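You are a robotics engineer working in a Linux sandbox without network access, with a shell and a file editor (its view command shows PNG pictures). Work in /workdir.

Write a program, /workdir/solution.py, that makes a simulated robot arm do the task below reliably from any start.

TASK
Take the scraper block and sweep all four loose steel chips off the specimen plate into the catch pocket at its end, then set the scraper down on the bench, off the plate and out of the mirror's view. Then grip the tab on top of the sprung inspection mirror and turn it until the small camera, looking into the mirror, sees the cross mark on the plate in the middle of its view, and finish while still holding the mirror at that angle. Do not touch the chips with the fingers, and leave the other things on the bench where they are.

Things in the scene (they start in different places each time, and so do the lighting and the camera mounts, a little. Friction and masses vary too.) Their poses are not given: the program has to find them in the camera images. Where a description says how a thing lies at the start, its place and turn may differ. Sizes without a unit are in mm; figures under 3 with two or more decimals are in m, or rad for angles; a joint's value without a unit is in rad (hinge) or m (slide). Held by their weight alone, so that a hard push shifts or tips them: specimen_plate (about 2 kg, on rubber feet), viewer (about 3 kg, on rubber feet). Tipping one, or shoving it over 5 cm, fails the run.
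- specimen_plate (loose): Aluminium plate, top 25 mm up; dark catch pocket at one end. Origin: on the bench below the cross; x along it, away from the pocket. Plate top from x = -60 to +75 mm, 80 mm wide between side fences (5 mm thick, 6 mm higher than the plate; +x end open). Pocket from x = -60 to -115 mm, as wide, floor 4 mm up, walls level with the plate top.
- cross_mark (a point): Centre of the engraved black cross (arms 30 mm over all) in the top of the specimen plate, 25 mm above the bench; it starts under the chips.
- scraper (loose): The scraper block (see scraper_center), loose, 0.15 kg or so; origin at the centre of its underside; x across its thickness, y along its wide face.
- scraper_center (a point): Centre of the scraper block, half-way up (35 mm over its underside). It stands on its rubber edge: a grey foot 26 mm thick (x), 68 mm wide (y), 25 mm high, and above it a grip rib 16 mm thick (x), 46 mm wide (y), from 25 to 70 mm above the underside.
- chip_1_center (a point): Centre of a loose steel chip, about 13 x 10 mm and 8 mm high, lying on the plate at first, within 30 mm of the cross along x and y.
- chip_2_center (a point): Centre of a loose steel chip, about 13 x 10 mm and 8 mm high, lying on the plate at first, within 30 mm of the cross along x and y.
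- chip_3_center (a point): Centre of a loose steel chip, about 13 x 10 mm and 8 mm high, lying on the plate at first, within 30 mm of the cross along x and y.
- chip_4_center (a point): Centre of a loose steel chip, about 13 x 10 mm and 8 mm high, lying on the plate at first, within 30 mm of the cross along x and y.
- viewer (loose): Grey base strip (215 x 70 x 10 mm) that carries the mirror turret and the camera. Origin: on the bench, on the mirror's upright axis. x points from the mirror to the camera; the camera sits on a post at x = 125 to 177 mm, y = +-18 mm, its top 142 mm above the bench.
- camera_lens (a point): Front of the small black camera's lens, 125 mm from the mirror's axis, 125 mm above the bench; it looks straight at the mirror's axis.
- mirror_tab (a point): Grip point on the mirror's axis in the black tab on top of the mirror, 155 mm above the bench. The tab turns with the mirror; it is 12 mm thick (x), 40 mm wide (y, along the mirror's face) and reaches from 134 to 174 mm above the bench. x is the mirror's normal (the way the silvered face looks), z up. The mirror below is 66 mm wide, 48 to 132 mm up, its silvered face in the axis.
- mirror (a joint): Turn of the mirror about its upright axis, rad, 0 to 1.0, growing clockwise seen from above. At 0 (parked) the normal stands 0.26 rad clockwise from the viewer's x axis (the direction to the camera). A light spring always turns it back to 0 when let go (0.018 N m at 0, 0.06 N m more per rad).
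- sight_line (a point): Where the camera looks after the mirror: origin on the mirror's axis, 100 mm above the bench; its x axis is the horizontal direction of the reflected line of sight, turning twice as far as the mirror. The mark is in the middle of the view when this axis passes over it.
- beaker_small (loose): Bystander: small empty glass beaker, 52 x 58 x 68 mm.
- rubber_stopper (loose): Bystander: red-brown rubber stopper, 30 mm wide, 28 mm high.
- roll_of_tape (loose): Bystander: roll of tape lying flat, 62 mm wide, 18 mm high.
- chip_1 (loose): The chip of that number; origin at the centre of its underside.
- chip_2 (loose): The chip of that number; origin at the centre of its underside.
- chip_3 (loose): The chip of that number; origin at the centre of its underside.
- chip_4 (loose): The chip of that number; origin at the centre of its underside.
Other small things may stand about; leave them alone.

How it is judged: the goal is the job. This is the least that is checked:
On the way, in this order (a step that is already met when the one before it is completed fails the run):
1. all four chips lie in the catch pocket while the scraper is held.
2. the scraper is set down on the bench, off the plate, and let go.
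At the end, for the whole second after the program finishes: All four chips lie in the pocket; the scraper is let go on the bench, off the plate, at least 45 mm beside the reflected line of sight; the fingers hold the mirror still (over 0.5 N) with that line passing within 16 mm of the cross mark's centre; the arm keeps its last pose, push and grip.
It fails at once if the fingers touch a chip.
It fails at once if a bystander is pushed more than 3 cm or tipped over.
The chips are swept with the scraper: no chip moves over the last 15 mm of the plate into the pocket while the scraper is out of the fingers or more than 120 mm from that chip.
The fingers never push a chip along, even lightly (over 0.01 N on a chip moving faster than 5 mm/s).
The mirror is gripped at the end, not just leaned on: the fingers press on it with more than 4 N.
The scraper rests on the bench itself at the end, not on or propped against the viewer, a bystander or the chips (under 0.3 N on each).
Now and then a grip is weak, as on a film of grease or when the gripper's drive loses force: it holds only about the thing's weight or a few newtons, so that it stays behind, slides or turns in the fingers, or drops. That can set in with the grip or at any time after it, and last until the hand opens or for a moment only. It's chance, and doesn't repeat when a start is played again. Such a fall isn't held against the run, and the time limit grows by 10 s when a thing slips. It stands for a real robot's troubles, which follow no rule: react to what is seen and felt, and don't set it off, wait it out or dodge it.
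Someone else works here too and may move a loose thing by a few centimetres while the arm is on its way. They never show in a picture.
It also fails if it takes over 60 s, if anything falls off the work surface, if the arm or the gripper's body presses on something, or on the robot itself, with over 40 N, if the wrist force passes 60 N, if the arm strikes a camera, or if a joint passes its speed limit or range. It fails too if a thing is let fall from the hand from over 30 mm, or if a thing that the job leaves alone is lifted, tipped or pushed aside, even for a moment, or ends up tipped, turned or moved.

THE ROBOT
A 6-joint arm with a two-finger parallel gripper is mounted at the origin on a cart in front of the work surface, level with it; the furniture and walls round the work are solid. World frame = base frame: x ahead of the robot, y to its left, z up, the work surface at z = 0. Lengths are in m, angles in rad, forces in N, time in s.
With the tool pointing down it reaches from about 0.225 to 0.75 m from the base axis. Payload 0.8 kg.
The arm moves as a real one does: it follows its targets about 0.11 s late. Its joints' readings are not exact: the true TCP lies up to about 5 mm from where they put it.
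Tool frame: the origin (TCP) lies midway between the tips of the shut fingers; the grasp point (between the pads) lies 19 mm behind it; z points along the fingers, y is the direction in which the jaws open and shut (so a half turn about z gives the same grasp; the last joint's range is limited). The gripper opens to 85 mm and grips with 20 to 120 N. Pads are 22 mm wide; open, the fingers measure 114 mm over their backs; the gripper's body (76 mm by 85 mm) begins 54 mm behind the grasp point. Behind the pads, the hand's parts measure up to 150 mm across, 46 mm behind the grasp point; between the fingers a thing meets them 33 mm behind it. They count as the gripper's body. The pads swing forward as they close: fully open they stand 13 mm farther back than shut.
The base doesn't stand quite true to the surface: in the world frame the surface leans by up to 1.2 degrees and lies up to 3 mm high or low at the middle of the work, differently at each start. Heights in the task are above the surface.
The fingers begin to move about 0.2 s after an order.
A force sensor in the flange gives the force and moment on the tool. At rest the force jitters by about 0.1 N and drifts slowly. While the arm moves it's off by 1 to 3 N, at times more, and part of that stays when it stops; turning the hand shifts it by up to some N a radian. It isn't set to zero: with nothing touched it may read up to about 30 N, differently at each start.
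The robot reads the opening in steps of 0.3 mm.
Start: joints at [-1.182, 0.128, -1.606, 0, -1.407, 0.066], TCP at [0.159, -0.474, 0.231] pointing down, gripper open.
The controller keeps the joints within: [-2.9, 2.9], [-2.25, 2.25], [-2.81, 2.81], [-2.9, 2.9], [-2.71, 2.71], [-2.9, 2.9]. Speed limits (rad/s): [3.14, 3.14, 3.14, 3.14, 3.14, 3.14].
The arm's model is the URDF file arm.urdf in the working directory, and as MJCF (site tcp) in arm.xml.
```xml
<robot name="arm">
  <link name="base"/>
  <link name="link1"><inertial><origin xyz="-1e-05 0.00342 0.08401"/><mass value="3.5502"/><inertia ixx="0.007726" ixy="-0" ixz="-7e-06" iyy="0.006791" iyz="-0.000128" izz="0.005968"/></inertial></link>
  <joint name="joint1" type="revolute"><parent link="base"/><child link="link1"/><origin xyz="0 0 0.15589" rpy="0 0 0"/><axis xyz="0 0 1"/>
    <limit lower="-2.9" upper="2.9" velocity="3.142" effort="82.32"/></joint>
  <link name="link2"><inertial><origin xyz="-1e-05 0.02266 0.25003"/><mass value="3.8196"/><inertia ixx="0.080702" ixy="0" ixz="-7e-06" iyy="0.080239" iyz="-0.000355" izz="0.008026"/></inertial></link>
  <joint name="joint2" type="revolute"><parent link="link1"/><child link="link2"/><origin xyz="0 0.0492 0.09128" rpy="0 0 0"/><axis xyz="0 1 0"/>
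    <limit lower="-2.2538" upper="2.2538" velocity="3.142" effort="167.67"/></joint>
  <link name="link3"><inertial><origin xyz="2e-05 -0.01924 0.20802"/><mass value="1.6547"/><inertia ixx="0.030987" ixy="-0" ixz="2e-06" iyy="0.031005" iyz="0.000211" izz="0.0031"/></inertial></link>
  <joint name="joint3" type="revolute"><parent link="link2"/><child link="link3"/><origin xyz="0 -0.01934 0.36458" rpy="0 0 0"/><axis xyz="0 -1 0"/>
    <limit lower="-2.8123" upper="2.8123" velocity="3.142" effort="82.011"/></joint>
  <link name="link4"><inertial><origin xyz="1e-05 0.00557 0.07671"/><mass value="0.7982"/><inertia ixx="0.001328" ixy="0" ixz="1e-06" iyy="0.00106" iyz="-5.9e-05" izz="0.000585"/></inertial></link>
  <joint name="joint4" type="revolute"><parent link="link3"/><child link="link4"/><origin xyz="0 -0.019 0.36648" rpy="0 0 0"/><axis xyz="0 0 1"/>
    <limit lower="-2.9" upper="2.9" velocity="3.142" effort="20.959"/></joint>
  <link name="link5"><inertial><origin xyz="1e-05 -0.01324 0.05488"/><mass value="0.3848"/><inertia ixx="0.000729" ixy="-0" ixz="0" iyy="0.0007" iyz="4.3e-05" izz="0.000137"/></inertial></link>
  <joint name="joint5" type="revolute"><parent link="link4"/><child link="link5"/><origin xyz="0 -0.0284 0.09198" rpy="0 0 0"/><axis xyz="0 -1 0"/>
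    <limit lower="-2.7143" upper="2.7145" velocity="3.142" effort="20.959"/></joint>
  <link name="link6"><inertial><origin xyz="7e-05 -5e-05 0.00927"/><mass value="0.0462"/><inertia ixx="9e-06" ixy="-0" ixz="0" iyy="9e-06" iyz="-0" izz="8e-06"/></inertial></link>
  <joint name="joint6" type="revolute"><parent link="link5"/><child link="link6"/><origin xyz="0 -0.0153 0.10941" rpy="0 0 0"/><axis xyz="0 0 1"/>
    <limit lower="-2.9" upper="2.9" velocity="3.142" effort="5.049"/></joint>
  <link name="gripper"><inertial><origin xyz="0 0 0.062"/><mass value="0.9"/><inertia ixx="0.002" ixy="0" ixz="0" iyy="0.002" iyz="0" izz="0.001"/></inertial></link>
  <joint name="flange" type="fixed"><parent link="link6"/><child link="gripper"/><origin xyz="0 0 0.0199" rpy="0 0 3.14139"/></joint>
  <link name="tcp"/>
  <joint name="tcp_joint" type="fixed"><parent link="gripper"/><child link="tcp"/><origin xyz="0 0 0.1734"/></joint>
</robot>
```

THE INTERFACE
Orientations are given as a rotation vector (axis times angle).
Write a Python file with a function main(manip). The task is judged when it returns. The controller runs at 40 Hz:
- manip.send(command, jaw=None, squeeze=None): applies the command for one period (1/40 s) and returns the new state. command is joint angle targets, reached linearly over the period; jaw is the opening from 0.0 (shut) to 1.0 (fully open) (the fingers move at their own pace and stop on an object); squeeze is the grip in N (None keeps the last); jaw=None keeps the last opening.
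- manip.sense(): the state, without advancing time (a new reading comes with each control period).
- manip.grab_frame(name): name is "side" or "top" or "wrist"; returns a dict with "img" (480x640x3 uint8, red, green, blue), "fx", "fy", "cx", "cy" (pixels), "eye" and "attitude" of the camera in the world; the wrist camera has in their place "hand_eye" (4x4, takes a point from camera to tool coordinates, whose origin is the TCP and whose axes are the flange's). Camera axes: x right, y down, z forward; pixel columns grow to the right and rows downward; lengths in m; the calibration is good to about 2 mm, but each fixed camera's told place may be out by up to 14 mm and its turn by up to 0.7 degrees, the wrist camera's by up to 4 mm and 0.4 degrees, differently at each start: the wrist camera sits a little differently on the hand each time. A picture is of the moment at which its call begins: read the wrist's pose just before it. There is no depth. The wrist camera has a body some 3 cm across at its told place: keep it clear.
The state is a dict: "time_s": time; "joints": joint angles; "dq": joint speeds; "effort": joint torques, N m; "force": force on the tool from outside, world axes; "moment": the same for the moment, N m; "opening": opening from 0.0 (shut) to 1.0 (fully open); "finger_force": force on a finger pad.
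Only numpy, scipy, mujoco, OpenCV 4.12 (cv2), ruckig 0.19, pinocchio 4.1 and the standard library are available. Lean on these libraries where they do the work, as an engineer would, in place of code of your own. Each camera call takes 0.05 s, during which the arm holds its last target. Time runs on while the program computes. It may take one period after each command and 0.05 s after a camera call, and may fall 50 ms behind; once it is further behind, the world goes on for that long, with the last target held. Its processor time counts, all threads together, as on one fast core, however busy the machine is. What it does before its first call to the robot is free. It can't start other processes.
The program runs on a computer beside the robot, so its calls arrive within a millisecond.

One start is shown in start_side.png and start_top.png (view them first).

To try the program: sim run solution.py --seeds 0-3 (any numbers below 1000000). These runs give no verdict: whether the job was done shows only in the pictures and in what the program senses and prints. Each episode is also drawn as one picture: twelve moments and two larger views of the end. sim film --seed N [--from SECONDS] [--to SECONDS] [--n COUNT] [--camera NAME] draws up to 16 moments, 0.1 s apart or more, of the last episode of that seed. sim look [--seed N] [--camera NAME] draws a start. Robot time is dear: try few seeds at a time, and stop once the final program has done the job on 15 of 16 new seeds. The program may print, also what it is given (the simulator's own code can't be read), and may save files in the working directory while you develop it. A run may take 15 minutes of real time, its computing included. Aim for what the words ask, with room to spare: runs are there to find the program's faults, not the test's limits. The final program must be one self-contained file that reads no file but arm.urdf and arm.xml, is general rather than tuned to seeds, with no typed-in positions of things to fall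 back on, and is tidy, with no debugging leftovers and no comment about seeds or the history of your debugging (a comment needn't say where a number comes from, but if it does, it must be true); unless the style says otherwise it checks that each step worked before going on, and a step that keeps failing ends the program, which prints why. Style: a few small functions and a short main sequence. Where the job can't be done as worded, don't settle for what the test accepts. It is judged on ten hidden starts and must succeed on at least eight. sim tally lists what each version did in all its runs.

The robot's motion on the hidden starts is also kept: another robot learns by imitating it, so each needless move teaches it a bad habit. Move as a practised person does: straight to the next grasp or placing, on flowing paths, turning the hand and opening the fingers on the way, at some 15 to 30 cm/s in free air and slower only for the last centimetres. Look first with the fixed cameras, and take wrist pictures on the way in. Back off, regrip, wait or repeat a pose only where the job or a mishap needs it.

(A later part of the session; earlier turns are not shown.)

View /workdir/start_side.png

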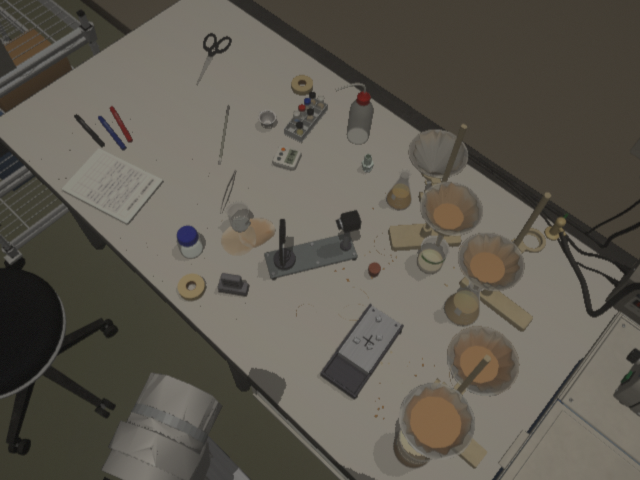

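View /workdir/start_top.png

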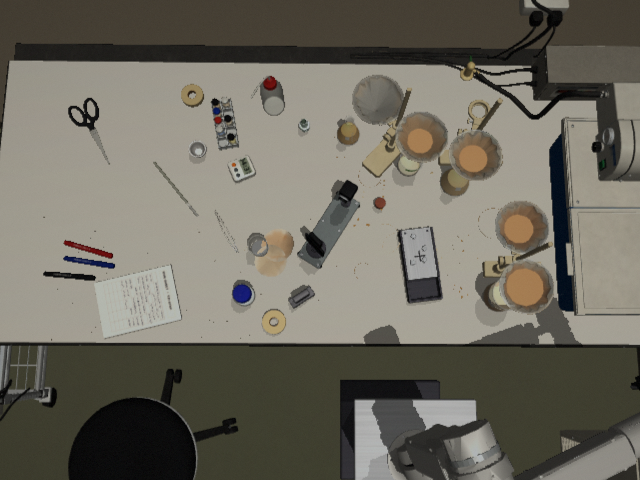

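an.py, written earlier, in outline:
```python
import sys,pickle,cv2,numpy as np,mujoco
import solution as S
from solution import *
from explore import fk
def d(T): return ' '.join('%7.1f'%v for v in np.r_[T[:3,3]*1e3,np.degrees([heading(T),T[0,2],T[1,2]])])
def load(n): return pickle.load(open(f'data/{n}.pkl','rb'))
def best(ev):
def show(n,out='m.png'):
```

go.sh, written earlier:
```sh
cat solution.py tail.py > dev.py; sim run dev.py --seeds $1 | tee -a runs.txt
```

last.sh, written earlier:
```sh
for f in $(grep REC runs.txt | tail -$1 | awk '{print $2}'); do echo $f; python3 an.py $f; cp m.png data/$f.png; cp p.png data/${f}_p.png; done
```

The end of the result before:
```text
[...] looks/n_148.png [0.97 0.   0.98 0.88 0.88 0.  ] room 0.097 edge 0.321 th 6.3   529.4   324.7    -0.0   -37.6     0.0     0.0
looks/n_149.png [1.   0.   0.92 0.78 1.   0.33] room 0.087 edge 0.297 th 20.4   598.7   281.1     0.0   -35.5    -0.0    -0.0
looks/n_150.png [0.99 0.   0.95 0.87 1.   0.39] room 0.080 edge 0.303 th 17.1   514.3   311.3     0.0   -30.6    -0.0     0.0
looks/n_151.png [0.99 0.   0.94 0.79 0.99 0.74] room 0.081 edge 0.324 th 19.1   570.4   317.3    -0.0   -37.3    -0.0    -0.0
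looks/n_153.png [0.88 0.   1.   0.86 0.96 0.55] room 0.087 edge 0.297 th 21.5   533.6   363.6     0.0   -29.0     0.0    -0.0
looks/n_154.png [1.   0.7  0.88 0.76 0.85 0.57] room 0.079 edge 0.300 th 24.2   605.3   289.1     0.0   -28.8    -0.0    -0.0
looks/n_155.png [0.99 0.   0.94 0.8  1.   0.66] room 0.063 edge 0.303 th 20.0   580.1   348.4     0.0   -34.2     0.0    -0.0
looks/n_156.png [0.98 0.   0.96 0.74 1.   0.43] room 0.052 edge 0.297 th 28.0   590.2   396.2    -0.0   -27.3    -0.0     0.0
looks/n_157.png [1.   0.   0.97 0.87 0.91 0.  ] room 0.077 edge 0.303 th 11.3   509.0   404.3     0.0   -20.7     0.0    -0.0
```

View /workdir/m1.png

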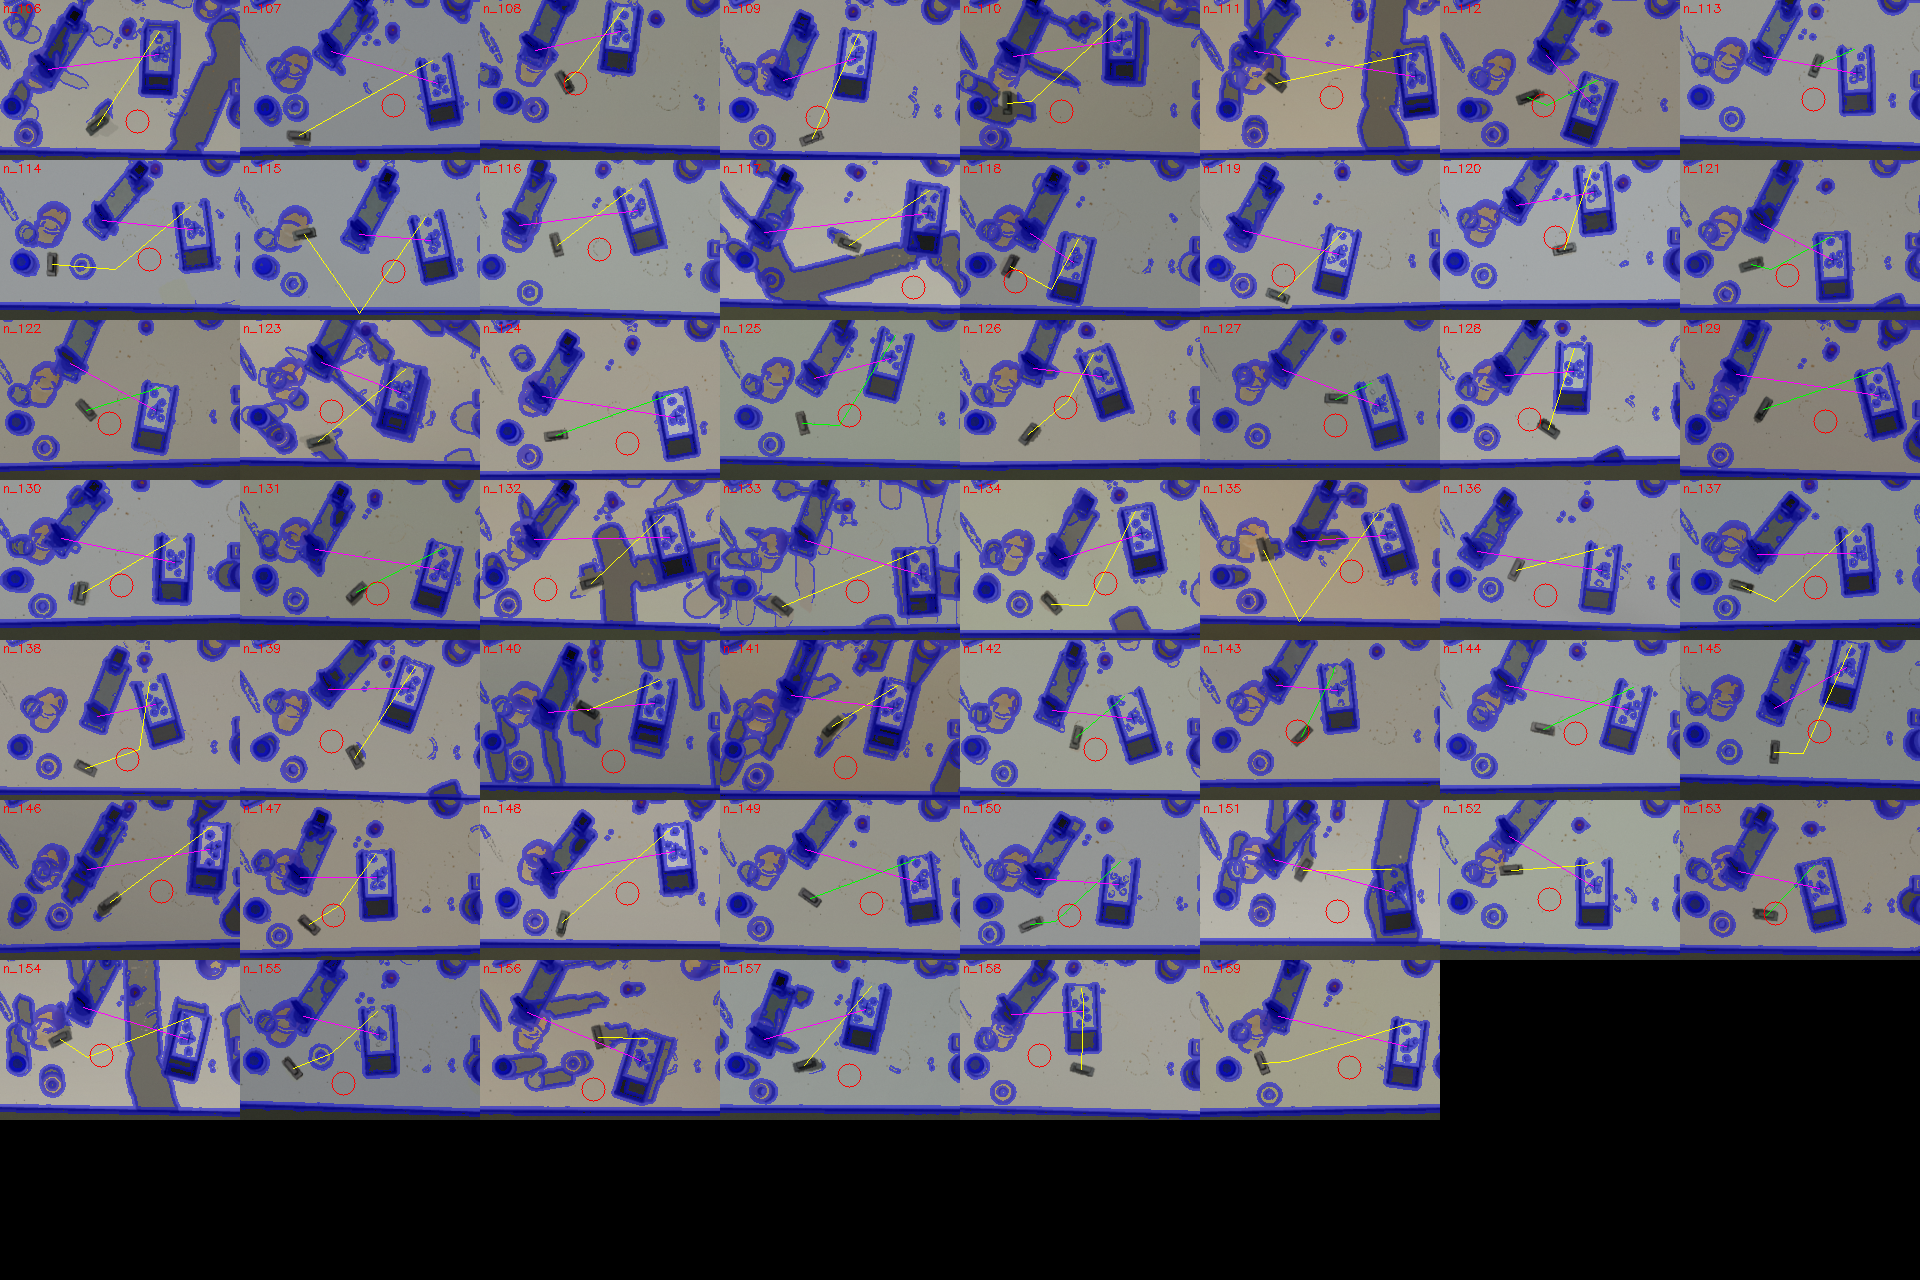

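```bash
cd /workdir; cat > clr.py <<'E'
from an import *
import glob
cal=dict(pickle.load(open('data/ex0.pkl','rb'))[1][0]);a=[];b=[];c=[];out={}
for f in [f'looks/top_{s}.png' for s in range(2,60)]+sorted(glob.glob('looks/n_*')):
    sc=Scene(dict(cal,img=cv2.imread(f)[...,::-1].copy()));m=sc.viewer[:2,3]
    a.append((round(float(segment_distance(m,apply(sc.plate,[.012,.084,0])[:2],apply(sc.plate,[-.126,.084,0])[:2]))*1e3),f[6:-4]))
    y=nearest(heading(sc.scraper)+np.pi/2,sweep_yaw(sc)-.4)
    b.append((round(float(np.linalg.norm(apply(hand_frame(*sc.scraper[:2,3],0,y),WRIST_CAMERA)[:2]-m))*1e3),f[6:-4]))
    c.append((round(float(np.linalg.norm(m-sc.scraper[:2,3]))*1e3),f[6:-4]))
print('sweep cam-mirror',sorted(a)[:14]);print('pick cam-mirror',sorted(b)[:16]);print('scr-mirror',sorted(c)[:10])
E_=[]
for f in sorted(glob.glob('data/r*.pkl')):
    log,fr,ev=load(f[5:-4]);bb=best(ev);P=[e[6] for e in bb if e[0]=='PLATE' and e[7]>.8]
    if len(P)<2 or log[-1][2]['time_s']<15: continue
    x=fr[-2];v=View(x,moved([*x['eye'],*x['attitude']]));T,q=best_fit(PLATE,v,search(PLATE,v,frame(*P[0][:2,3],0,heading(P[0])),.06,[0],.003,2),FLAT,(4,3))
    if q>.8: out[tuple(x['eye'])]=np.r_[(P[0]-P[-1])[:2,3],(T-P[-1])[:2,3]]*1e3
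E_=np.array(list(out.values()));n=lambda a:np.linalg.norm(a,axis=1)
for nm,e in(('top',E_[:,:2]),('side',E_[:,2:]),('avg',(E_[:,:2]+E_[:,2:])/2),('diff',E_[:,:2]-E_[:,2:])): print(nm,len(e),n(e).mean(),n(e).max())
E
python3 clr.py
```

```text
sweep cam-mirror [(65, 'top_59'), (76, 'n_118'), (86, 'top_12'), (86, 'top_50'), (91, 'top_32'), (93, 'n_138'), (96, 'top_21'), (98, 'top_4'), (99, 'n_143'), (100, 'top_54'), (103, 'top_47'), (105, 'n_145'), (113, 'top_30'), (115, 'top_40')]
pick cam-mirror [(41, 'n_118'), (42, 'n_108'), (47, 'n_140'), (50, 'n_145'), (61, 'top_14'), (62, 'n_111'), (69, 'n_110'), (70, 'n_116'), (71, 'top_49'), (72, 'n_148'), (75, 'top_32'), (76, 'top_52'), (79, 'n_104'), (82, 'top_22'), (88, 'top_44'), (89, 'top_7')]
scr-mirror [(96, 'n_151'), (97, 'top_37'), (99, 'top_34'), (103, 'n_152'), (106, 'top_12'), (108, 'n_137'), (108, 'top_54'), (109, 'n_142'), (110, 'top_55'), (111, 'top_19')]
top 21 13.589561474127379 25.45120722442111
side 21 10.769320606528046 21.785311603438643
avg 21 8.95873612369392 18.33017015445806
diff 21 15.777265607884447 32.16021368215288
```

```bash
cd /workdir && cat -n solution.py | sed -n 1,520p
```

```bash
cd /workdir && cat -n solution.py | sed -n '520,$p'
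```

```bash
cd /workdir && cat tail.py go.sh last.sh an.py tops.py; ls; ls looks | head -300 | tr '\n' ' '; sim tally
```

```text
     1	"""Sweep the chips into the pocket, put the scraper away, and aim the mirror at the cross.
     2	
     3	Things are found by matching box models to picture edges: roughly with the top camera, then
     4	closely with the wrist camera on the way in. The hand points down, or leans back to sweep, so its pose
     5	is (x, y, z, yaw, lean); its moves are straight strokes that overlap to make flowing paths.
     6	"""
     7	import itertools
     8	import math
     9	from collections import deque
    10	from functools import partial
    11	
    12	import cv2
    13	import mujoco
    14	import numpy as np
    15	import ruckig
    16	from scipy.spatial.transform import Rotation
    17	
    18	cv2.setNumThreads(1)
    19	
    20	MM = 0.001
    21	PERIOD = 1 / 40
    22	TRIES = 5
    23	
    24	FAST, NEAR, SWEEP, TOUCH = 0.28, 0.12, 0.10, 0.012  # speeds, m/s
    25	TURN_RADIUS = 0.16          # m of stroke that a radian of yaw counts for
    26	JAW_WIDTH = 85 * MM
    27	JAW_READY = 0.55            # opening on the way to a grasp
    28	SQUEEZE = 50.0              # N
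    29	WRIST_CAMERA = (84 * MM, -21 * MM, -143 * MM)   # in the tool frame
    30	WEAK = 19.0                 # N on a pad below which a grip is not to be trusted
    31	
    32	CRUISE_Z = 0.235            # fingertips clear of everything on the viewer
    33	HOVER_Z = 0.11              # fingertips above the underside of the standing scraper, clear of its rib
    34	RIB_GRIP_Z = 33 * MM        # fingertips above the scraper's underside
    35	TAB_GRIP_Z = 142 * MM       # fingertips above the bench
    36	LOW_LIFT, HIGH_LIFT = 48 * MM, 90 * MM  # carried scraper above the bench: over the plate, or over the beaker too
    37	PLATE_TOP = 25 * MM
    38	SKIM = 0.8 * MM             # sweeping scraper above the plate
    39	LEAN = 0.3                  # rad; keeps the wrist back from tall things beyond the plate
    40	# The scraper's front edge along the plate. Chips can lie close to the open end, so it lands on the last 4 mm.
    41	SWEEP_FROM, SWEEP_TO = 71.5 * MM, -66 * MM
    42	PARKED = 0.26               # rad from the viewer's x axis to the parked mirror's normal
    43	PAD_TWIST = 0.003           # rad by which the spring holds the tab back in the pads
    44	AIM_LIMIT = 6 * MM          # measured miss of the line of sight that is left uncorrected
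    45	MIRROR_ROOM = 0.135         # kept between the hand's axis and the mirror's when passing low
    46	
    47	
    48	class Failure(Exception):
    49	    """The job cannot go on."""
    50	
    51	
    52	class Mishap(Exception):
    53	    """A step went wrong in a way that another try may put right."""
    54	
    55	
    56	# ---------------------------------------------------------------- geometry
    57	
    58	def frame(x, y, z, yaw):
    59	    """Upright 4x4 pose."""
    60	    c, s = np.cos(yaw), np.sin(yaw)
    61	    return np.array([[c, -s, 0, x], [s, c, 0, y], [0, 0, 1, z], [0, 0, 0, 1.0]])
    62	
    63	
    64	def moved(change):
    65	    """4x4 pose from a shift and a rotation vector."""
    66	    pose = frame(*change[:3], 0)
    67	    pose[:3, :3] = Rotation.from_rotvec(change[3:]).as_matrix()
    68	    return pose
    69	
    70	
    71	def hand_frame(x, y, z, yaw, lean=0.0):
    72	    """4x4 pose of the hand, pointing down but for a lean about its x axis."""
    73	    return frame(x, y, z, yaw) @ moved([0, 0, 0, np.pi + lean, 0, 0])
    74	
    75	
    76	def apply(pose, points):
    77	    return np.asarray(points) @ pose[:3, :3].T + pose[:3, 3]
    78	
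    79	
    80	def heading(pose):
    81	    return np.arctan2(pose[1, 0], pose[0, 0])
    82	
    83	
    84	def nearest(angle, to, period=np.pi):
    85	    """The equivalent of an angle that is closest to another."""
    86	    return to + (angle - to + period / 2) % period - period / 2
    87	
    88	
    89	def unit(v):
    90	    return v / (np.linalg.norm(v, axis=-1, keepdims=True) + 1e-12)
    91	
    92	
    93	def segment_distance(points, a, b):
    94	    along = np.clip(((points - a) * (b - a)).sum(-1) / (((b - a) ** 2).sum(-1) + 1e-12), 0, 1)
    95	    return np.linalg.norm(points - a - along[..., None] * (b - a), axis=-1)
    96	
    97	
    98	def ray_entries(low, high, eye, points):
    99	    """How far along each ray from the eye (1 at its point) it enters each box; inf if it misses."""
   100	    slope = 1 / (points - eye + 1e-12)[:, None]
   101	    a, b = (low - eye) * slope, (high - eye) * slope
   102	    enter, leave = np.minimum(a, b).max(2), np.maximum(a, b).min(2)
   103	    return np.where(enter <= leave, enter, np.inf)
   104	
   105	
   106	# ---------------------------------------------------------------- vision
   107	
   108	BLACK, DARK, LIGHT, HIDDEN = 0, 1, 2, 9     # tones; edges next to a HIDDEN box are not used
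   109	
   110	
   111	class Model:
   112	    """A thing as boxes (x0, x1, y0, y1, z0, z1, edge radius, tone) in mm, with points along their edges.
   113	
   114	    level is the height of the edges by which it is searched for, step the spacing of the points,
   115	    and use picks the points (in mm) at which the boxes are true to the thing."""
   116	
   117	    def __init__(self, boxes, level, step, use=lambda x, y, z: True):
   118	        boxes = np.array(boxes, float)
   119	        self.low, self.high, self.tone = boxes[:, 0:6:2] * MM, boxes[:, 1:6:2] * MM, boxes[:, 7]
   120	        rows = []
   121	        for low, high, radius, tone in zip(self.low, self.high, boxes[:, 6] * MM, self.tone):
   122	            for axis, a, b in itertools.product(range(3), (low, high), (low, high)):
   123	                length = high[axis] - low[axis] - 2 * radius
   124	                count = int(length / (step * MM)) if tone != HIDDEN else 0
   125	                for k in range(count):
   126	                    point = np.empty(3)
   127	                    point[axis] = low[axis] + radius + length * (k + 0.5) / count
   128	                    point[axis - 1], point[axis - 2] = a[axis - 1], b[axis - 2]
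   129	                    if use(*point / MM):
   130	                        rows.append([*point, *np.eye(3)[axis], radius])
   131	        self.points, self.along, self.radius = np.hsplit(np.array(rows), [3, 6])
   132	        self.middle = np.r_[(self.low.min(0) + self.high.max(0))[:2] / 2, level * MM]
   133	        self.half = (self.high.max(0) - self.middle)[:2]
   134	        self.sparse = np.flatnonzero(np.abs(self.points[:, 2] - level * MM) < 55 * MM)[::2]
   135	
   136	    def distance(self, pose, places):
   137	        """Distance of places on the bench from the thing's footprint."""
   138	        local = (places - pose[:2, 3]) @ pose[:2, :2] - self.middle[:2]
   139	        return np.linalg.norm(np.maximum(np.abs(local) - self.half, 0), axis=-1)
   140	
   141	    def tones(self, eye, points):
   142	        """Tone of the first box on each ray from the eye; the bench is light."""
   143	        enter = ray_entries(self.low, self.high, eye, points)
   144	        return np.where(np.isfinite(enter.min(1)), self.tone[enter.argmin(1)], LIGHT)
   145	
   146	    def outline(self, pose, view, some=slice(None)):
   147	        """Visible edge points, their edges' directions, and normals from the darker to the lighter side."""
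   148	        points, eye = self.points[some], apply(np.linalg.inv(pose), view.eye)
   149	        normals = unit(np.cross(self.along[some], points - eye))
   150	        ahead, behind = (self.tones(eye, points + side * 0.2 * MM * normals) for side in (1, -1))
   151	        normals *= np.sign(ahead - behind)[:, None]
   152	        points = points - normals * self.radius[some] * (np.abs(normals).sum(1, keepdims=True) - 1)
   153	        keep = (ahead != behind) & (np.maximum(ahead, behind) != HIDDEN)
   154	        keep[keep] = view.sees(apply(pose, points[keep]))
   155	        return points[keep], self.along[some][keep], normals[keep]
   156	
   157	
   158	PLATE = Model([(-120, -60, -45, 45, 2, 25, 0, DARK), (-60, 75, -40, 40, 2, 25, 0, LIGHT),
   159	               (-60, 75, 40, 45, 2, 31, 0, DARK), (-60, 75, -45, -40, 2, 31, 0, DARK),
   160	               (-15, 15, -1.5, 1.5, 25, 25.1, 0, BLACK), (-1.5, 1.5, -15, 15, 25, 25.1, 0, BLACK)], 25, 5)
   161	FOOT = [(-13, 13, -34, 34, 0, 6, 0, DARK), (-13, 13, -34, 34, 6, 25, 2, DARK)]
   162	SCRAPER = Model(FOOT + [(-8, 8, -23, 23, 22, 70, 3, DARK)], 20, 3)
   163	HELD = Model(FOOT + [(-9, 9, -24, 24, 25, 70, 0, HIDDEN)], 20, 1.5)
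   164	VIEWER = Model([(-42.5, 172.5, -35, 35, 2, 10, 1, DARK), (-22, 22, -33, 33, 48, 174, 0, HIDDEN),
   165	                (125, 141, -13, 13, 112, 138, 0, HIDDEN), (141, 177, -17, 17, 110, 142, 2, BLACK)], 10, 5)
   166	MIRROR = Model([(-6, 6, -20, 20, 134, 174, 3, BLACK), (-7.5, -3, -33, 33, 48, 132, 1, BLACK),
   167	                (-3, 0, -33, 33, 48, 132, 0, HIDDEN)], 155, 3)
   168	# The tips of the two pads in the tool frame at JAW_READY.
   169	PADS = Model([(-8.5, 8.5, 23.35, 30.35, -7.5, -3.5, 0, DARK), (-8.5, 8.5, -30.35, -23.35, -7.5, -3.5, 0, DARK)], -3.5, 0.5,
   170	             use=lambda x, y, z: z > -4 and abs(y) < 29.5 and x > -3)
   171	
   172	# How far a fit may leave its guess: three shifts (m) and three turns (rad) in the model's axes.
   173	FLAT = (0.01, 0.01, 1e-4, 1e-4, 1e-4, 0.1)
   174	FREE = (0.02, 0.02, 0.008, 0.012, 0.012, 0.1)
   175	ON_AXIS = (0.005, 0.005, 5e-4, 0.012, 0.012, 0.03)
   176	IN_JAWS = (5e-4, 0.01, 0.01, 0.1, 0.003, 0.003)
   177	FIXED = (1e-5,) * 6
   178	SHIFT = (0.004, 0.004, 0.004, 1e-5, 1e-5, 1e-5)
   179	
   180	
   181	def finger_blocks(gap):
   182	    """Boxes (mm, tool frame) round the fingers and their knuckles."""
   183	    inner = gap / MM / 2 - 1
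   184	    return [(-12, 12, inner, inner + 17, -60, 0), (-12, 12, -inner - 17, -inner, -60, 0),
   185	            (-20, 20, inner, 70, -90, -36), (-20, 20, -70, -inner, -90, -36)]
   186	
   187	
   188	class View:
   189	    """A picture and its camera's pose. A wrist picture also has the hand's pose and boxes that block the view."""
   190	
   191	    def __init__(self, shot, pose, hand=None, blocks=()):
   192	        self.shot, self.pose, self.eye, self.hand = shot, pose, pose[:3, 3], hand
   193	        self.blocks = np.reshape(blocks, (-1, 6)) * MM
   194	        self.lens = np.array([[shot["fx"], 0, shot["cx"]], [0, shot["fy"], shot["cy"]], [0, 0, 1]])
   195	        self.grey = cv2.cvtColor(shot["img"], cv2.COLOR_RGB2GRAY).astype(np.float32) + 30
   196	
   197	    def project(self, points):
   198	        pixels = (points - self.eye) @ self.pose[:3, :3] @ self.lens.T
   199	        return pixels[..., :2] / pixels[..., 2:]
   200	
   201	    def sees(self, points):
   202	        pixels = self.project(points)
   203	        seen = ((pixels > 4) & (pixels < np.array(self.grey.shape[::-1]) - 5)).all(-1)
   204	        if len(self.blocks):
   205	            to_hand = np.linalg.inv(self.hand)
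   206	            enter = ray_entries(self.blocks[:, 0::2], self.blocks[:, 1::2], apply(to_hand, self.eye),
   207	                                apply(to_hand, points))
   208	            seen &= enter.min(1) > 1
   209	        return seen
   210	
   211	    def plan(self, image, pose, cell, half):
   212	        """The image redrawn on a pose's xy plane: rows along x, columns along y, half cells to each side."""
   213	        grid = np.array([[0, cell, -cell * half[0]], [cell, 0, -cell * half[1]], [0, 0, 1]])
   214	        warp = self.lens @ (np.linalg.inv(self.pose) @ pose)[:3, [0, 1, 3]] @ grid
   215	        return cv2.warpPerspective(image, warp, (2 * half[1] + 1, 2 * half[0] + 1),
   216	                                   flags=cv2.INTER_LINEAR | cv2.WARP_INVERSE_MAP, borderMode=cv2.BORDER_REPLICATE)
   217	
   218	
   219	def search(model, view, guess, reach, turns, cell, count=1):
   220	    """Slide and turn the model's outline over the picture round a guess; returns the best poses."""
   221	    pivot = apply(guess, model.middle)
   222	    span, margin = int(reach / cell), int((np.linalg.norm(model.half) + 40 * MM) / cell)
   223	    plan = cv2.GaussianBlur(cv2.log(view.plan(view.grey, frame(*pivot, 0), cell, [span + margin] * 2)), (0, 0), 0.8)
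   224	    gx, gy = np.gradient(plan)
   225	    size = np.hypot(gx, gy) + 0.02
   226	    fields = [(np.maximum(gx * math.cos(k * np.pi / 8) + gy * math.sin(k * np.pi / 8), 0) / size) ** 2
   227	              for k in range(16)]
   228	    poses = [frame(*pivot, turn) @ frame(*-pivot, 0) @ guess for turn in turns]
   229	    best = np.zeros((2 * span + 1,) * 2, np.float32)
   230	    best_pose = np.zeros(best.shape, int)
   231	    for index, pose in enumerate(poses):
   232	        points, _, normals = model.outline(pose, view, model.sparse)
   233	        rays = apply(pose, points) - view.eye
   234	        spots = view.eye + rays * ((pivot[2] - view.eye[2]) / rays[:, 2:]) - pivot
   235	        cells = np.clip(np.rint(spots[:, :2] / cell).astype(int) + margin, 0, 2 * margin)
   236	        facing = normals @ pose[:3, :3].T
   237	        bins = np.rint(np.arctan2(facing[:, 1], facing[:, 0]) * 8 / np.pi).astype(int) % 16
   238	        score = np.zeros_like(best)
   239	        for (i, j), k in zip(cells.tolist(), bins.tolist()):
   240	            score += fields[k][i:i + 2 * span + 1, j:j + 2 * span + 1]
   241	        score /= len(points) + 5
   242	        best_pose[score > best] = index
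   243	        np.maximum(best, score, out=best)
   244	    found = []
   245	    for _ in range(count):
   246	        i, j = np.unravel_index(best.argmax(), best.shape)
   247	        found.append(frame((i - span) * cell, (j - span) * cell, 0, 0) @ poses[best_pose[i, j]])
   248	        cv2.circle(best, (int(j), int(i)), int(15 * MM / cell), 0, -1)
   249	    return found
   250	
   251	
   252	def edges_across(view, pixels, across, reach):
   253	    """Offsets (px) and strengths (0 to 1) of the dark-to-light steps on short lines through the pixels."""
   254	    offsets = np.arange(-reach - 2, reach + 3)
   255	    lines = pixels[:, None] + offsets[:, None] * across[:, None]
   256	    beside = across[:, None, ::-1] * [1, -1]
   257	    profile = sum(cv2.remap(view.grey, (lines + k * beside).astype(np.float32), None, cv2.INTER_LINEAR,
   258	                            borderMode=cv2.BORDER_REPLICATE) for k in (-1, 0, 1)) / 3
   259	    slope = profile[:, 2:] - profile[:, :-2]
   260	    left, middle, right = slope[:, :-2], slope[:, 1:-1], slope[:, 2:]
   261	    contrast = middle / profile[:, 2:-2]
   262	    is_edge = (middle >= left) & (middle > right) & (contrast > 0.04)
   263	    where = offsets[2:-2] + 0.5 * (right - left) / np.maximum(2 * middle - left - right, 1e-6)
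   264	    return where, is_edge * np.minimum(contrast / np.maximum(0.6 * contrast.max(1, keepdims=True), 0.15), 1) ** 2
   265	
   266	
   267	def fit(model, view, guess, slack, reaches):
   268	    """Pull the model's outline onto the picture's edges; returns the pose and the share that matched."""
< truncated lines 269-273 >
...   return guess, 0.0
   274	        pixels, ahead, aside = (view.project(apply(pose, points + MM * d)) for d in (0, along, normals))
   275	        across = unit((ahead - pixels)[:, ::-1] * [1, -1])
   276	        gain = ((aside - pixels) * across).sum(1, keepdims=True) / MM
   277	        where, strength = edges_across(view, pixels, across * np.sign(gain), reach)
   278	        jacobian = np.abs(gain) * np.hstack([normals, np.cross(points, normals)])
   279	        start, rows = change.copy(), np.arange(len(points))
   280	        for width in (0.7 * reach, 0.4 * reach, 0.25 * reach):
   281	            misses = where - (jacobian @ (change - start))[:, None]
   282	            weights = strength / (1 + (misses / width) ** 2) ** 2
   283	            pick = rows, weights.argmax(1)
   284	            weighted = jacobian.T * weights[pick] / width ** 2
   285	            change += np.linalg.solve(weighted @ jacobian + np.diag(slack ** -2),
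   286	                                      weighted @ misses[pick] - change / slack ** 2)
   287	        pose = guess @ moved(change)
   288	    return pose, float(np.mean((np.abs(misses[pick]) < 1.5) * np.sqrt(strength[pick])))
   289	
   290	
   291	def best_fit(model, view, guesses, slack, reaches):
   292	    return max((fit(model, view, guess, slack, reaches) for guess in guesses), key=lambda found: found[1])
   293	
   294	
   295	def locate(model, view, guess, reach, turn, slack=FREE):
   296	    """A thing's pose from a wrist picture, up to a reach and a turn from the guess; None if it isn't seen."""
   297	    guess = frame(*guess[:3, 3], heading(guess))
   298	    steps = round(turn * np.linalg.norm(model.half) / (6 * MM))
   299	    guesses = search(model, view, guess, reach, np.arange(-steps, steps + 1) * turn / max(steps, 1), 2 * MM, 2)
   300	    pose, match = best_fit(model, view, guesses, slack, (9, 5, 3))
   301	    return pose if match > 0.7 else None
   302	
   303	
   304	def chips_on_plate(view, plate, beyond):
   305	    """Whether a chip shows on the plate beyond an x: a spot ringed by edges that get lighter outward."""
   306	    cell, half = 0.5 * MM, (136, 80)
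   307	    level = plate @ frame(0, 0, PLATE_TOP + 4 * MM, 0)
   308	    gx, gy = np.gradient(cv2.GaussianBlur(cv2.log(view.plan(view.grey, level, cell, half)), (0, 0), 1.2))
   309	    steep, sides = 0.75 * np.hypot(gx, gy), []
   310	    for angle in np.arange(12) * np.pi / 6:
   311	        c, s = math.cos(angle), math.sin(angle)
   312	        rim = gx * c + gy * s
   313	        spoke = cv2.line(np.zeros((41, 41), np.uint8), *[(round(20 + r * s), round(20 + r * c)) for r in (8, 19)], 1)
   314	        sides.append(cv2.dilate(rim * (rim > steep), spoke))
   315	    ringed = cv2.blur(np.sort(sides, axis=0)[1], (3, 3))
   316	    spots = (np.argwhere(ringed > 0.02) - half) * cell
   317	    x, y = spots.T / MM
   318	    spots = spots[(x > beyond / MM) & (np.abs(y) < 36) & (np.hypot(x - 66, np.abs(y) - 30) > 8)]    # not the screws
   319	    rims = np.c_[spots, np.zeros(len(spots))][:, None] + 8 * MM * np.array([[1, 0, 0], [-1, 0, 0], [0, 1, 0], [0, -1, 0]])
   320	    return view.sees(apply(level, rims.reshape(-1, 3))).reshape(-1, 4).all(1).sum() >= 4
   321	
   322	
   323	class Scene:
   324	    """Where things are: first as the top camera shows them, then as the wrist camera corrects them."""
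   325	
   326	    CELL, HALF, CENTRE = 3 * MM, (110, 200), (0.45, 0.0)    # map of the bench within the arm's reach
   327	
   328	    def __init__(self, shot):
   329	        self.view = view = View(shot, moved([*shot["eye"], *shot["attitude"]]))
   330	        axes = [c + self.CELL * np.arange(-h, h + 1) for c, h in zip(self.CENTRE, self.HALF)]
   331	        self.places = np.stack(np.meshgrid(*axes, indexing="ij"), -1)
   332	        self.map = view.plan(view.shot["img"], frame(*self.CENTRE, 0, 0), self.CELL, self.HALF)
   333	        rows = np.median(self.map.sum(2), axis=1)
   334	        self.edge = axes[0][np.argmax(rows[4:] - rows[:-4]) + 2]
   335	        self.plate = self.find("plate", PLATE, self.candidates(PLATE, 2 * np.pi, 72, 4 * MM, 3))
   336	        ends = self.candidates(VIEWER, 2 * np.pi, 72, 4 * MM, 3)
   337	        ends += [pose @ frame(2 * VIEWER.middle[0], 0, 0, np.pi) for pose in ends]
   338	        self.viewer = self.find("viewer", VIEWER, ends)
   339	        self.scraper = self.find("scraper", SCRAPER, [
   340	            pose for pose in self.candidates(SCRAPER, np.pi, 18, 3 * MM, 20)
   341	            if min(PLATE.distance(self.plate, pose[:2, 3]), VIEWER.distance(self.viewer, pose[:2, 3])) > 15 * MM])
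   342	        self.room = self.free_room()
   343	        self.aligned = False
   344	
   345	    def candidates(self, model, circle, steps, cell, count):
   346	        under_camera = frame(self.edge + 0.22, self.view.eye[1], 0, 0)
   347	        poses = search(model, self.view, under_camera, 0.42, np.arange(steps) * circle / steps, cell, count)
   348	        return [pose for pose in poses if pose[0, 3] > self.edge and np.linalg.norm(pose[:2, 3]) < 0.76]
   349	
   350	    def find(self, name, model, guesses):
   351	        pose, match = best_fit(model, self.view, guesses, FLAT, (4, 3)) if guesses else (None, 0)
   352	        if match < 0.55:
   353	            raise Failure(f"the top camera does not show the {name}")
   354	        return pose
   355	
   356	    def free_room(self):
   357	        """Distance from each place on the map to the nearest outline bigger than a speck, the scraper's aside."""
   358	        smooth = cv2.GaussianBlur(np.log(self.map + np.float32(30)), (0, 0), 1.2)
   359	        steep = np.hypot(*np.gradient(smooth, axis=(0, 1))).max(2) > 0.018
   360	        steep &= SCRAPER.distance(self.scraper, self.places) > 15 * MM
   361	        _, labels, stats, _ = cv2.connectedComponentsWithStats(steep.astype(np.uint8))
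   362	        busy = steep & (stats[labels, cv2.CC_STAT_AREA] > 45)
   363	        return cv2.distanceTransform((~busy).astype(np.uint8), cv2.DIST_L2, 5) * self.CELL
   364	
   365	    def level_with(self, scraper):
   366	        """Until the wrist camera has seen the plate, the scraper gives the bench's height."""
   367	        if not self.aligned and scraper[2, 3] < PLATE_TOP / 2:
   368	            self.plate[2, 3] = self.viewer[2, 3] = scraper[2, 3] + 2 * MM
   369	
   370	    def place_plate(self, pose):
   371	        """Take the wrist camera's pose of the plate. The first shows the top camera's offset, so shift the map too."""
   372	        if not self.aligned:
   373	            shift = pose[:2, 3] - self.plate[:2, 3]
   374	            self.places, self.edge, self.aligned = self.places + shift, self.edge + shift[0], True
   375	            self.viewer = frame(*shift, 0, 0) @ self.viewer
   376	        self.plate = pose
   377	
   378	    @property
   379	    def cross(self):
   380	        return apply(self.plate, [0, 0, PLATE_TOP])
   381	
   382	    @property
   383	    def side(self):
   384	        """Which side of the plate the viewer is on: the sign of its y there."""
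   385	        return np.sign(apply(np.linalg.inv(self.plate), self.viewer[:3, 3])[1])
   386	
   387	    def bench(self, place):
   388	        """The bench's height at a place, from the plate's pose."""
   389	        return self.plate[2, 3] - (place - self.plate[:2, 3]) @ self.plate[:2, 2]
   390	
   391	    def detour(self, start, end):
   392	        """The corner of the shortest two-leg way that keeps clear of the mirror and of the viewer's camera."""
   393	        vias = np.vstack([end, self.places[::4, ::4].reshape(-1, 2)])
   394	        cost = np.linalg.norm(vias - start, axis=1) + 1.01 * np.linalg.norm(vias - end, axis=1)
   395	        for post, leg in itertools.product(apply(self.viewer, [[0, 0, 0], [0.15, 0, 0]])[:, :2], (start, end)):
   396	            room = min(MIRROR_ROOM, np.linalg.norm(leg - post))
   397	            cost += 20 * np.maximum(room - segment_distance(post, leg, vias), 0)
   398	        return vias[cost.argmin()]
   399	
   400	    def clear(self, start, end):
   401	        """Whether the map shows nothing but the plate and the viewer beside a straight way."""
   402	        busy = self.places[self.room == 0]
   403	        busy = busy[np.minimum(PLATE.distance(self.plate, busy), VIEWER.distance(self.viewer, busy)) > 0.035]
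   404	        return not (segment_distance(busy, start, end) < 0.06).any()
   405	
   406	    def open_bench(self, places):
   407	        """Which places are in the near part of the bench, well clear of its edge, the plate and the viewer."""
   408	        return ((PLATE.distance(self.plate, places) > 0.06) & (VIEWER.distance(self.viewer, places) > 0.07)
   409	                & (np.linalg.norm(places - self.viewer[:2, 3], axis=-1) > MIRROR_ROOM + 0.015)
   410	                & ((places - self.plate[:2, 3]) @ self.plate[:2, 1] * self.side > 0)
   411	                & (places[..., 0] > self.edge + 0.05) & (np.linalg.norm(places, axis=-1) < 0.62))
   412	
   413	    def off_sight(self, places):
   414	        """Distance from the line along which the mirror is to look."""
   415	        return segment_distance(places, self.viewer[:2, 3], self.cross[:2])
   416	
   417	    def free_place(self, start, for_good):
   418	        """A roomy place near the start; if it is for good, on the way to the mirror but out of its view."""
   419	        places, room = self.places[::2, ::2].reshape(-1, 2), self.room[::2, ::2].ravel()
   420	        allowed = self.open_bench(places)
   421	        cost = np.linalg.norm(places - start, axis=1) + 12 * np.maximum((0.075 if for_good else 0.05) - room, 0)
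   422	        if for_good:
   423	            allowed &= self.off_sight(places) > 0.10
   424	            cost += np.linalg.norm(places - self.viewer[:2, 3], axis=1)
   425	        if not allowed.any():
   426	            raise Failure("there is no free place for the scraper")
   427	        return places[np.where(allowed, cost, np.inf).argmin()]
   428	
   429	    def avoid(self, place):
   430	        self.room = np.minimum(self.room, np.linalg.norm(self.places - place, axis=2))
   431	
   432	
   433	# ---------------------------------------------------------------- the arm
   434	
   435	class Stroke:
   436	    """A jerk-limited move along a straight line in (x, y, z, yaw, lean), to be added to any others under way."""
   437	
   438	    def __init__(self, begin, vector, speed=None):
   439	        """Covers the vector from rest to rest or, with no speed given, brakes from that velocity."""
   440	        size = max(np.linalg.norm(vector[:3]), np.abs(vector[3:]).max() * TURN_RADIUS, 1e-6)
   441	        order, self.profile = ruckig.InputParameter(1), ruckig.Trajectory(1)
   442	        order.max_acceleration, order.max_jerk = [1.0], [6.0]
   443	        if speed is None:
   444	            order.control_interface, order.current_velocity = ruckig.ControlInterface.Velocity, [size]
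   445	            order.max_acceleration, order.max_jerk = [2.5], [40.0]
   446	        else:
   447	            order.target_position, order.max_velocity = [size], [speed]
   448	        ruckig.Ruckig(1).calculate(order, self.profile)
   449	        self.begin, self.end, self.direction = begin, begin + self.profile.duration, vector / size
   450	        self.length = self.profile.at_time(self.profile.duration)[0][0]
   451	
   452	    def left(self, time):
   453	        return self.direction * (self.length - self.profile.at_time(min(time, self.end) - self.begin)[0][0])
   454	
   455	
   456	class Arm:
   457	    def __init__(self, manip):
   458	        self.model = mujoco.MjModel.from_xml_path("arm.xml")
   459	        self.data = mujoco.MjData(self.model)
   460	        self.manip, self.state = manip, manip.sense()
   461	        self.joints = np.array(self.state["joints"])
   462	        self.goal = np.r_[self.hand[:3, 3], heading(self.hand), 0.0]
   463	        self.strokes, self.jaw = [], JAW_READY
   464	        self.least_grip, self.weak_steps = 0.0, 0           # pad force below which a step raises a Mishap
   465	        self.in_hand = None                                 # the scraper's pose in the hand while it is held
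   466	        self.tab_load = None                                # feeler for the load on the mirror's tab
   467	        self.camera_shift, self.pads_match = np.zeros(3), 0.8
   468	        self.recent_forces = deque(maxlen=4)
   469	        self.free_forces = []                               # (yaw, force) with nothing in the hand
   470	
   471	    def forward(self, joints):
   472	        self.data.qpos[:] = joints
   473	        mujoco.mj_kinematics(self.model, self.data)
   474	        mujoco.mj_comPos(self.model, self.data)
   475	        pose = frame(*self.data.site("tcp").xpos, 0)
   476	        pose[:3, :3] = self.data.site("tcp").xmat.reshape(3, 3)
   477	        return pose
   478	
   479	    def inverse(self, target):
   480	        joints, jacobian = self.joints, np.zeros((6, 6))
   481	        for _ in range(3):
   482	            pose = self.forward(joints)
   483	            mujoco.mj_jacSite(self.model, self.data, jacobian[:3], jacobian[3:], self.model.site("tcp").id)
   484	            turn = Rotation.from_matrix(target[:3, :3] @ pose[:3, :3].T).as_rotvec()
   485	            joints = joints + np.linalg.solve(jacobian, np.r_[target[:3, 3] - pose[:3, 3], turn])
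   486	        if (np.abs(joints) > self.model.jnt_range[:, 1] - 0.02).any():
   487	            raise Failure("the hand's path is out of reach")
   488	        return joints
   489	
   490	    @property
   491	    def hand(self):
   492	        return self.forward(self.state["joints"])
   493	
   494	    @property
   495	    def time(self):
   496	        return self.state["time_s"]
   497	
   498	    @property
   499	    def gap(self):
   500	        return self.state["opening"] * JAW_WIDTH
   501	
   502	    @property
   503	    def firm(self):
   504	        return self.state["finger_force"] > WEAK
   505	
   506	    def time_left(self):
   507	        return max((stroke.end - self.time for stroke in self.strokes), default=0.0)
   508	
   509	    def ordered(self, ahead=0.0):
   510	        """The pose that the strokes call for."""
   511	        return self.goal - sum(stroke.left(self.time + ahead) for stroke in self.strokes)
   512	
   513	    def lined_up(self):
   514	        """Whether only a little is left of the strokes, apart from height."""
   515	        left = self.goal - self.ordered()
   516	        return np.linalg.norm(left[:2]) < 8 * MM and abs(left[3]) < 0.15
   517	
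   518	    def move(self, xy=(None, None), z=None, yaw=None, lean=None, speed=FAST):
   519	        """Start a stroke to a new goal, on top of those under way."""
   520	        goal = np.array([old if new is None else new for old, new in zip(self.goal, [*xy, z, yaw, lean])])
```

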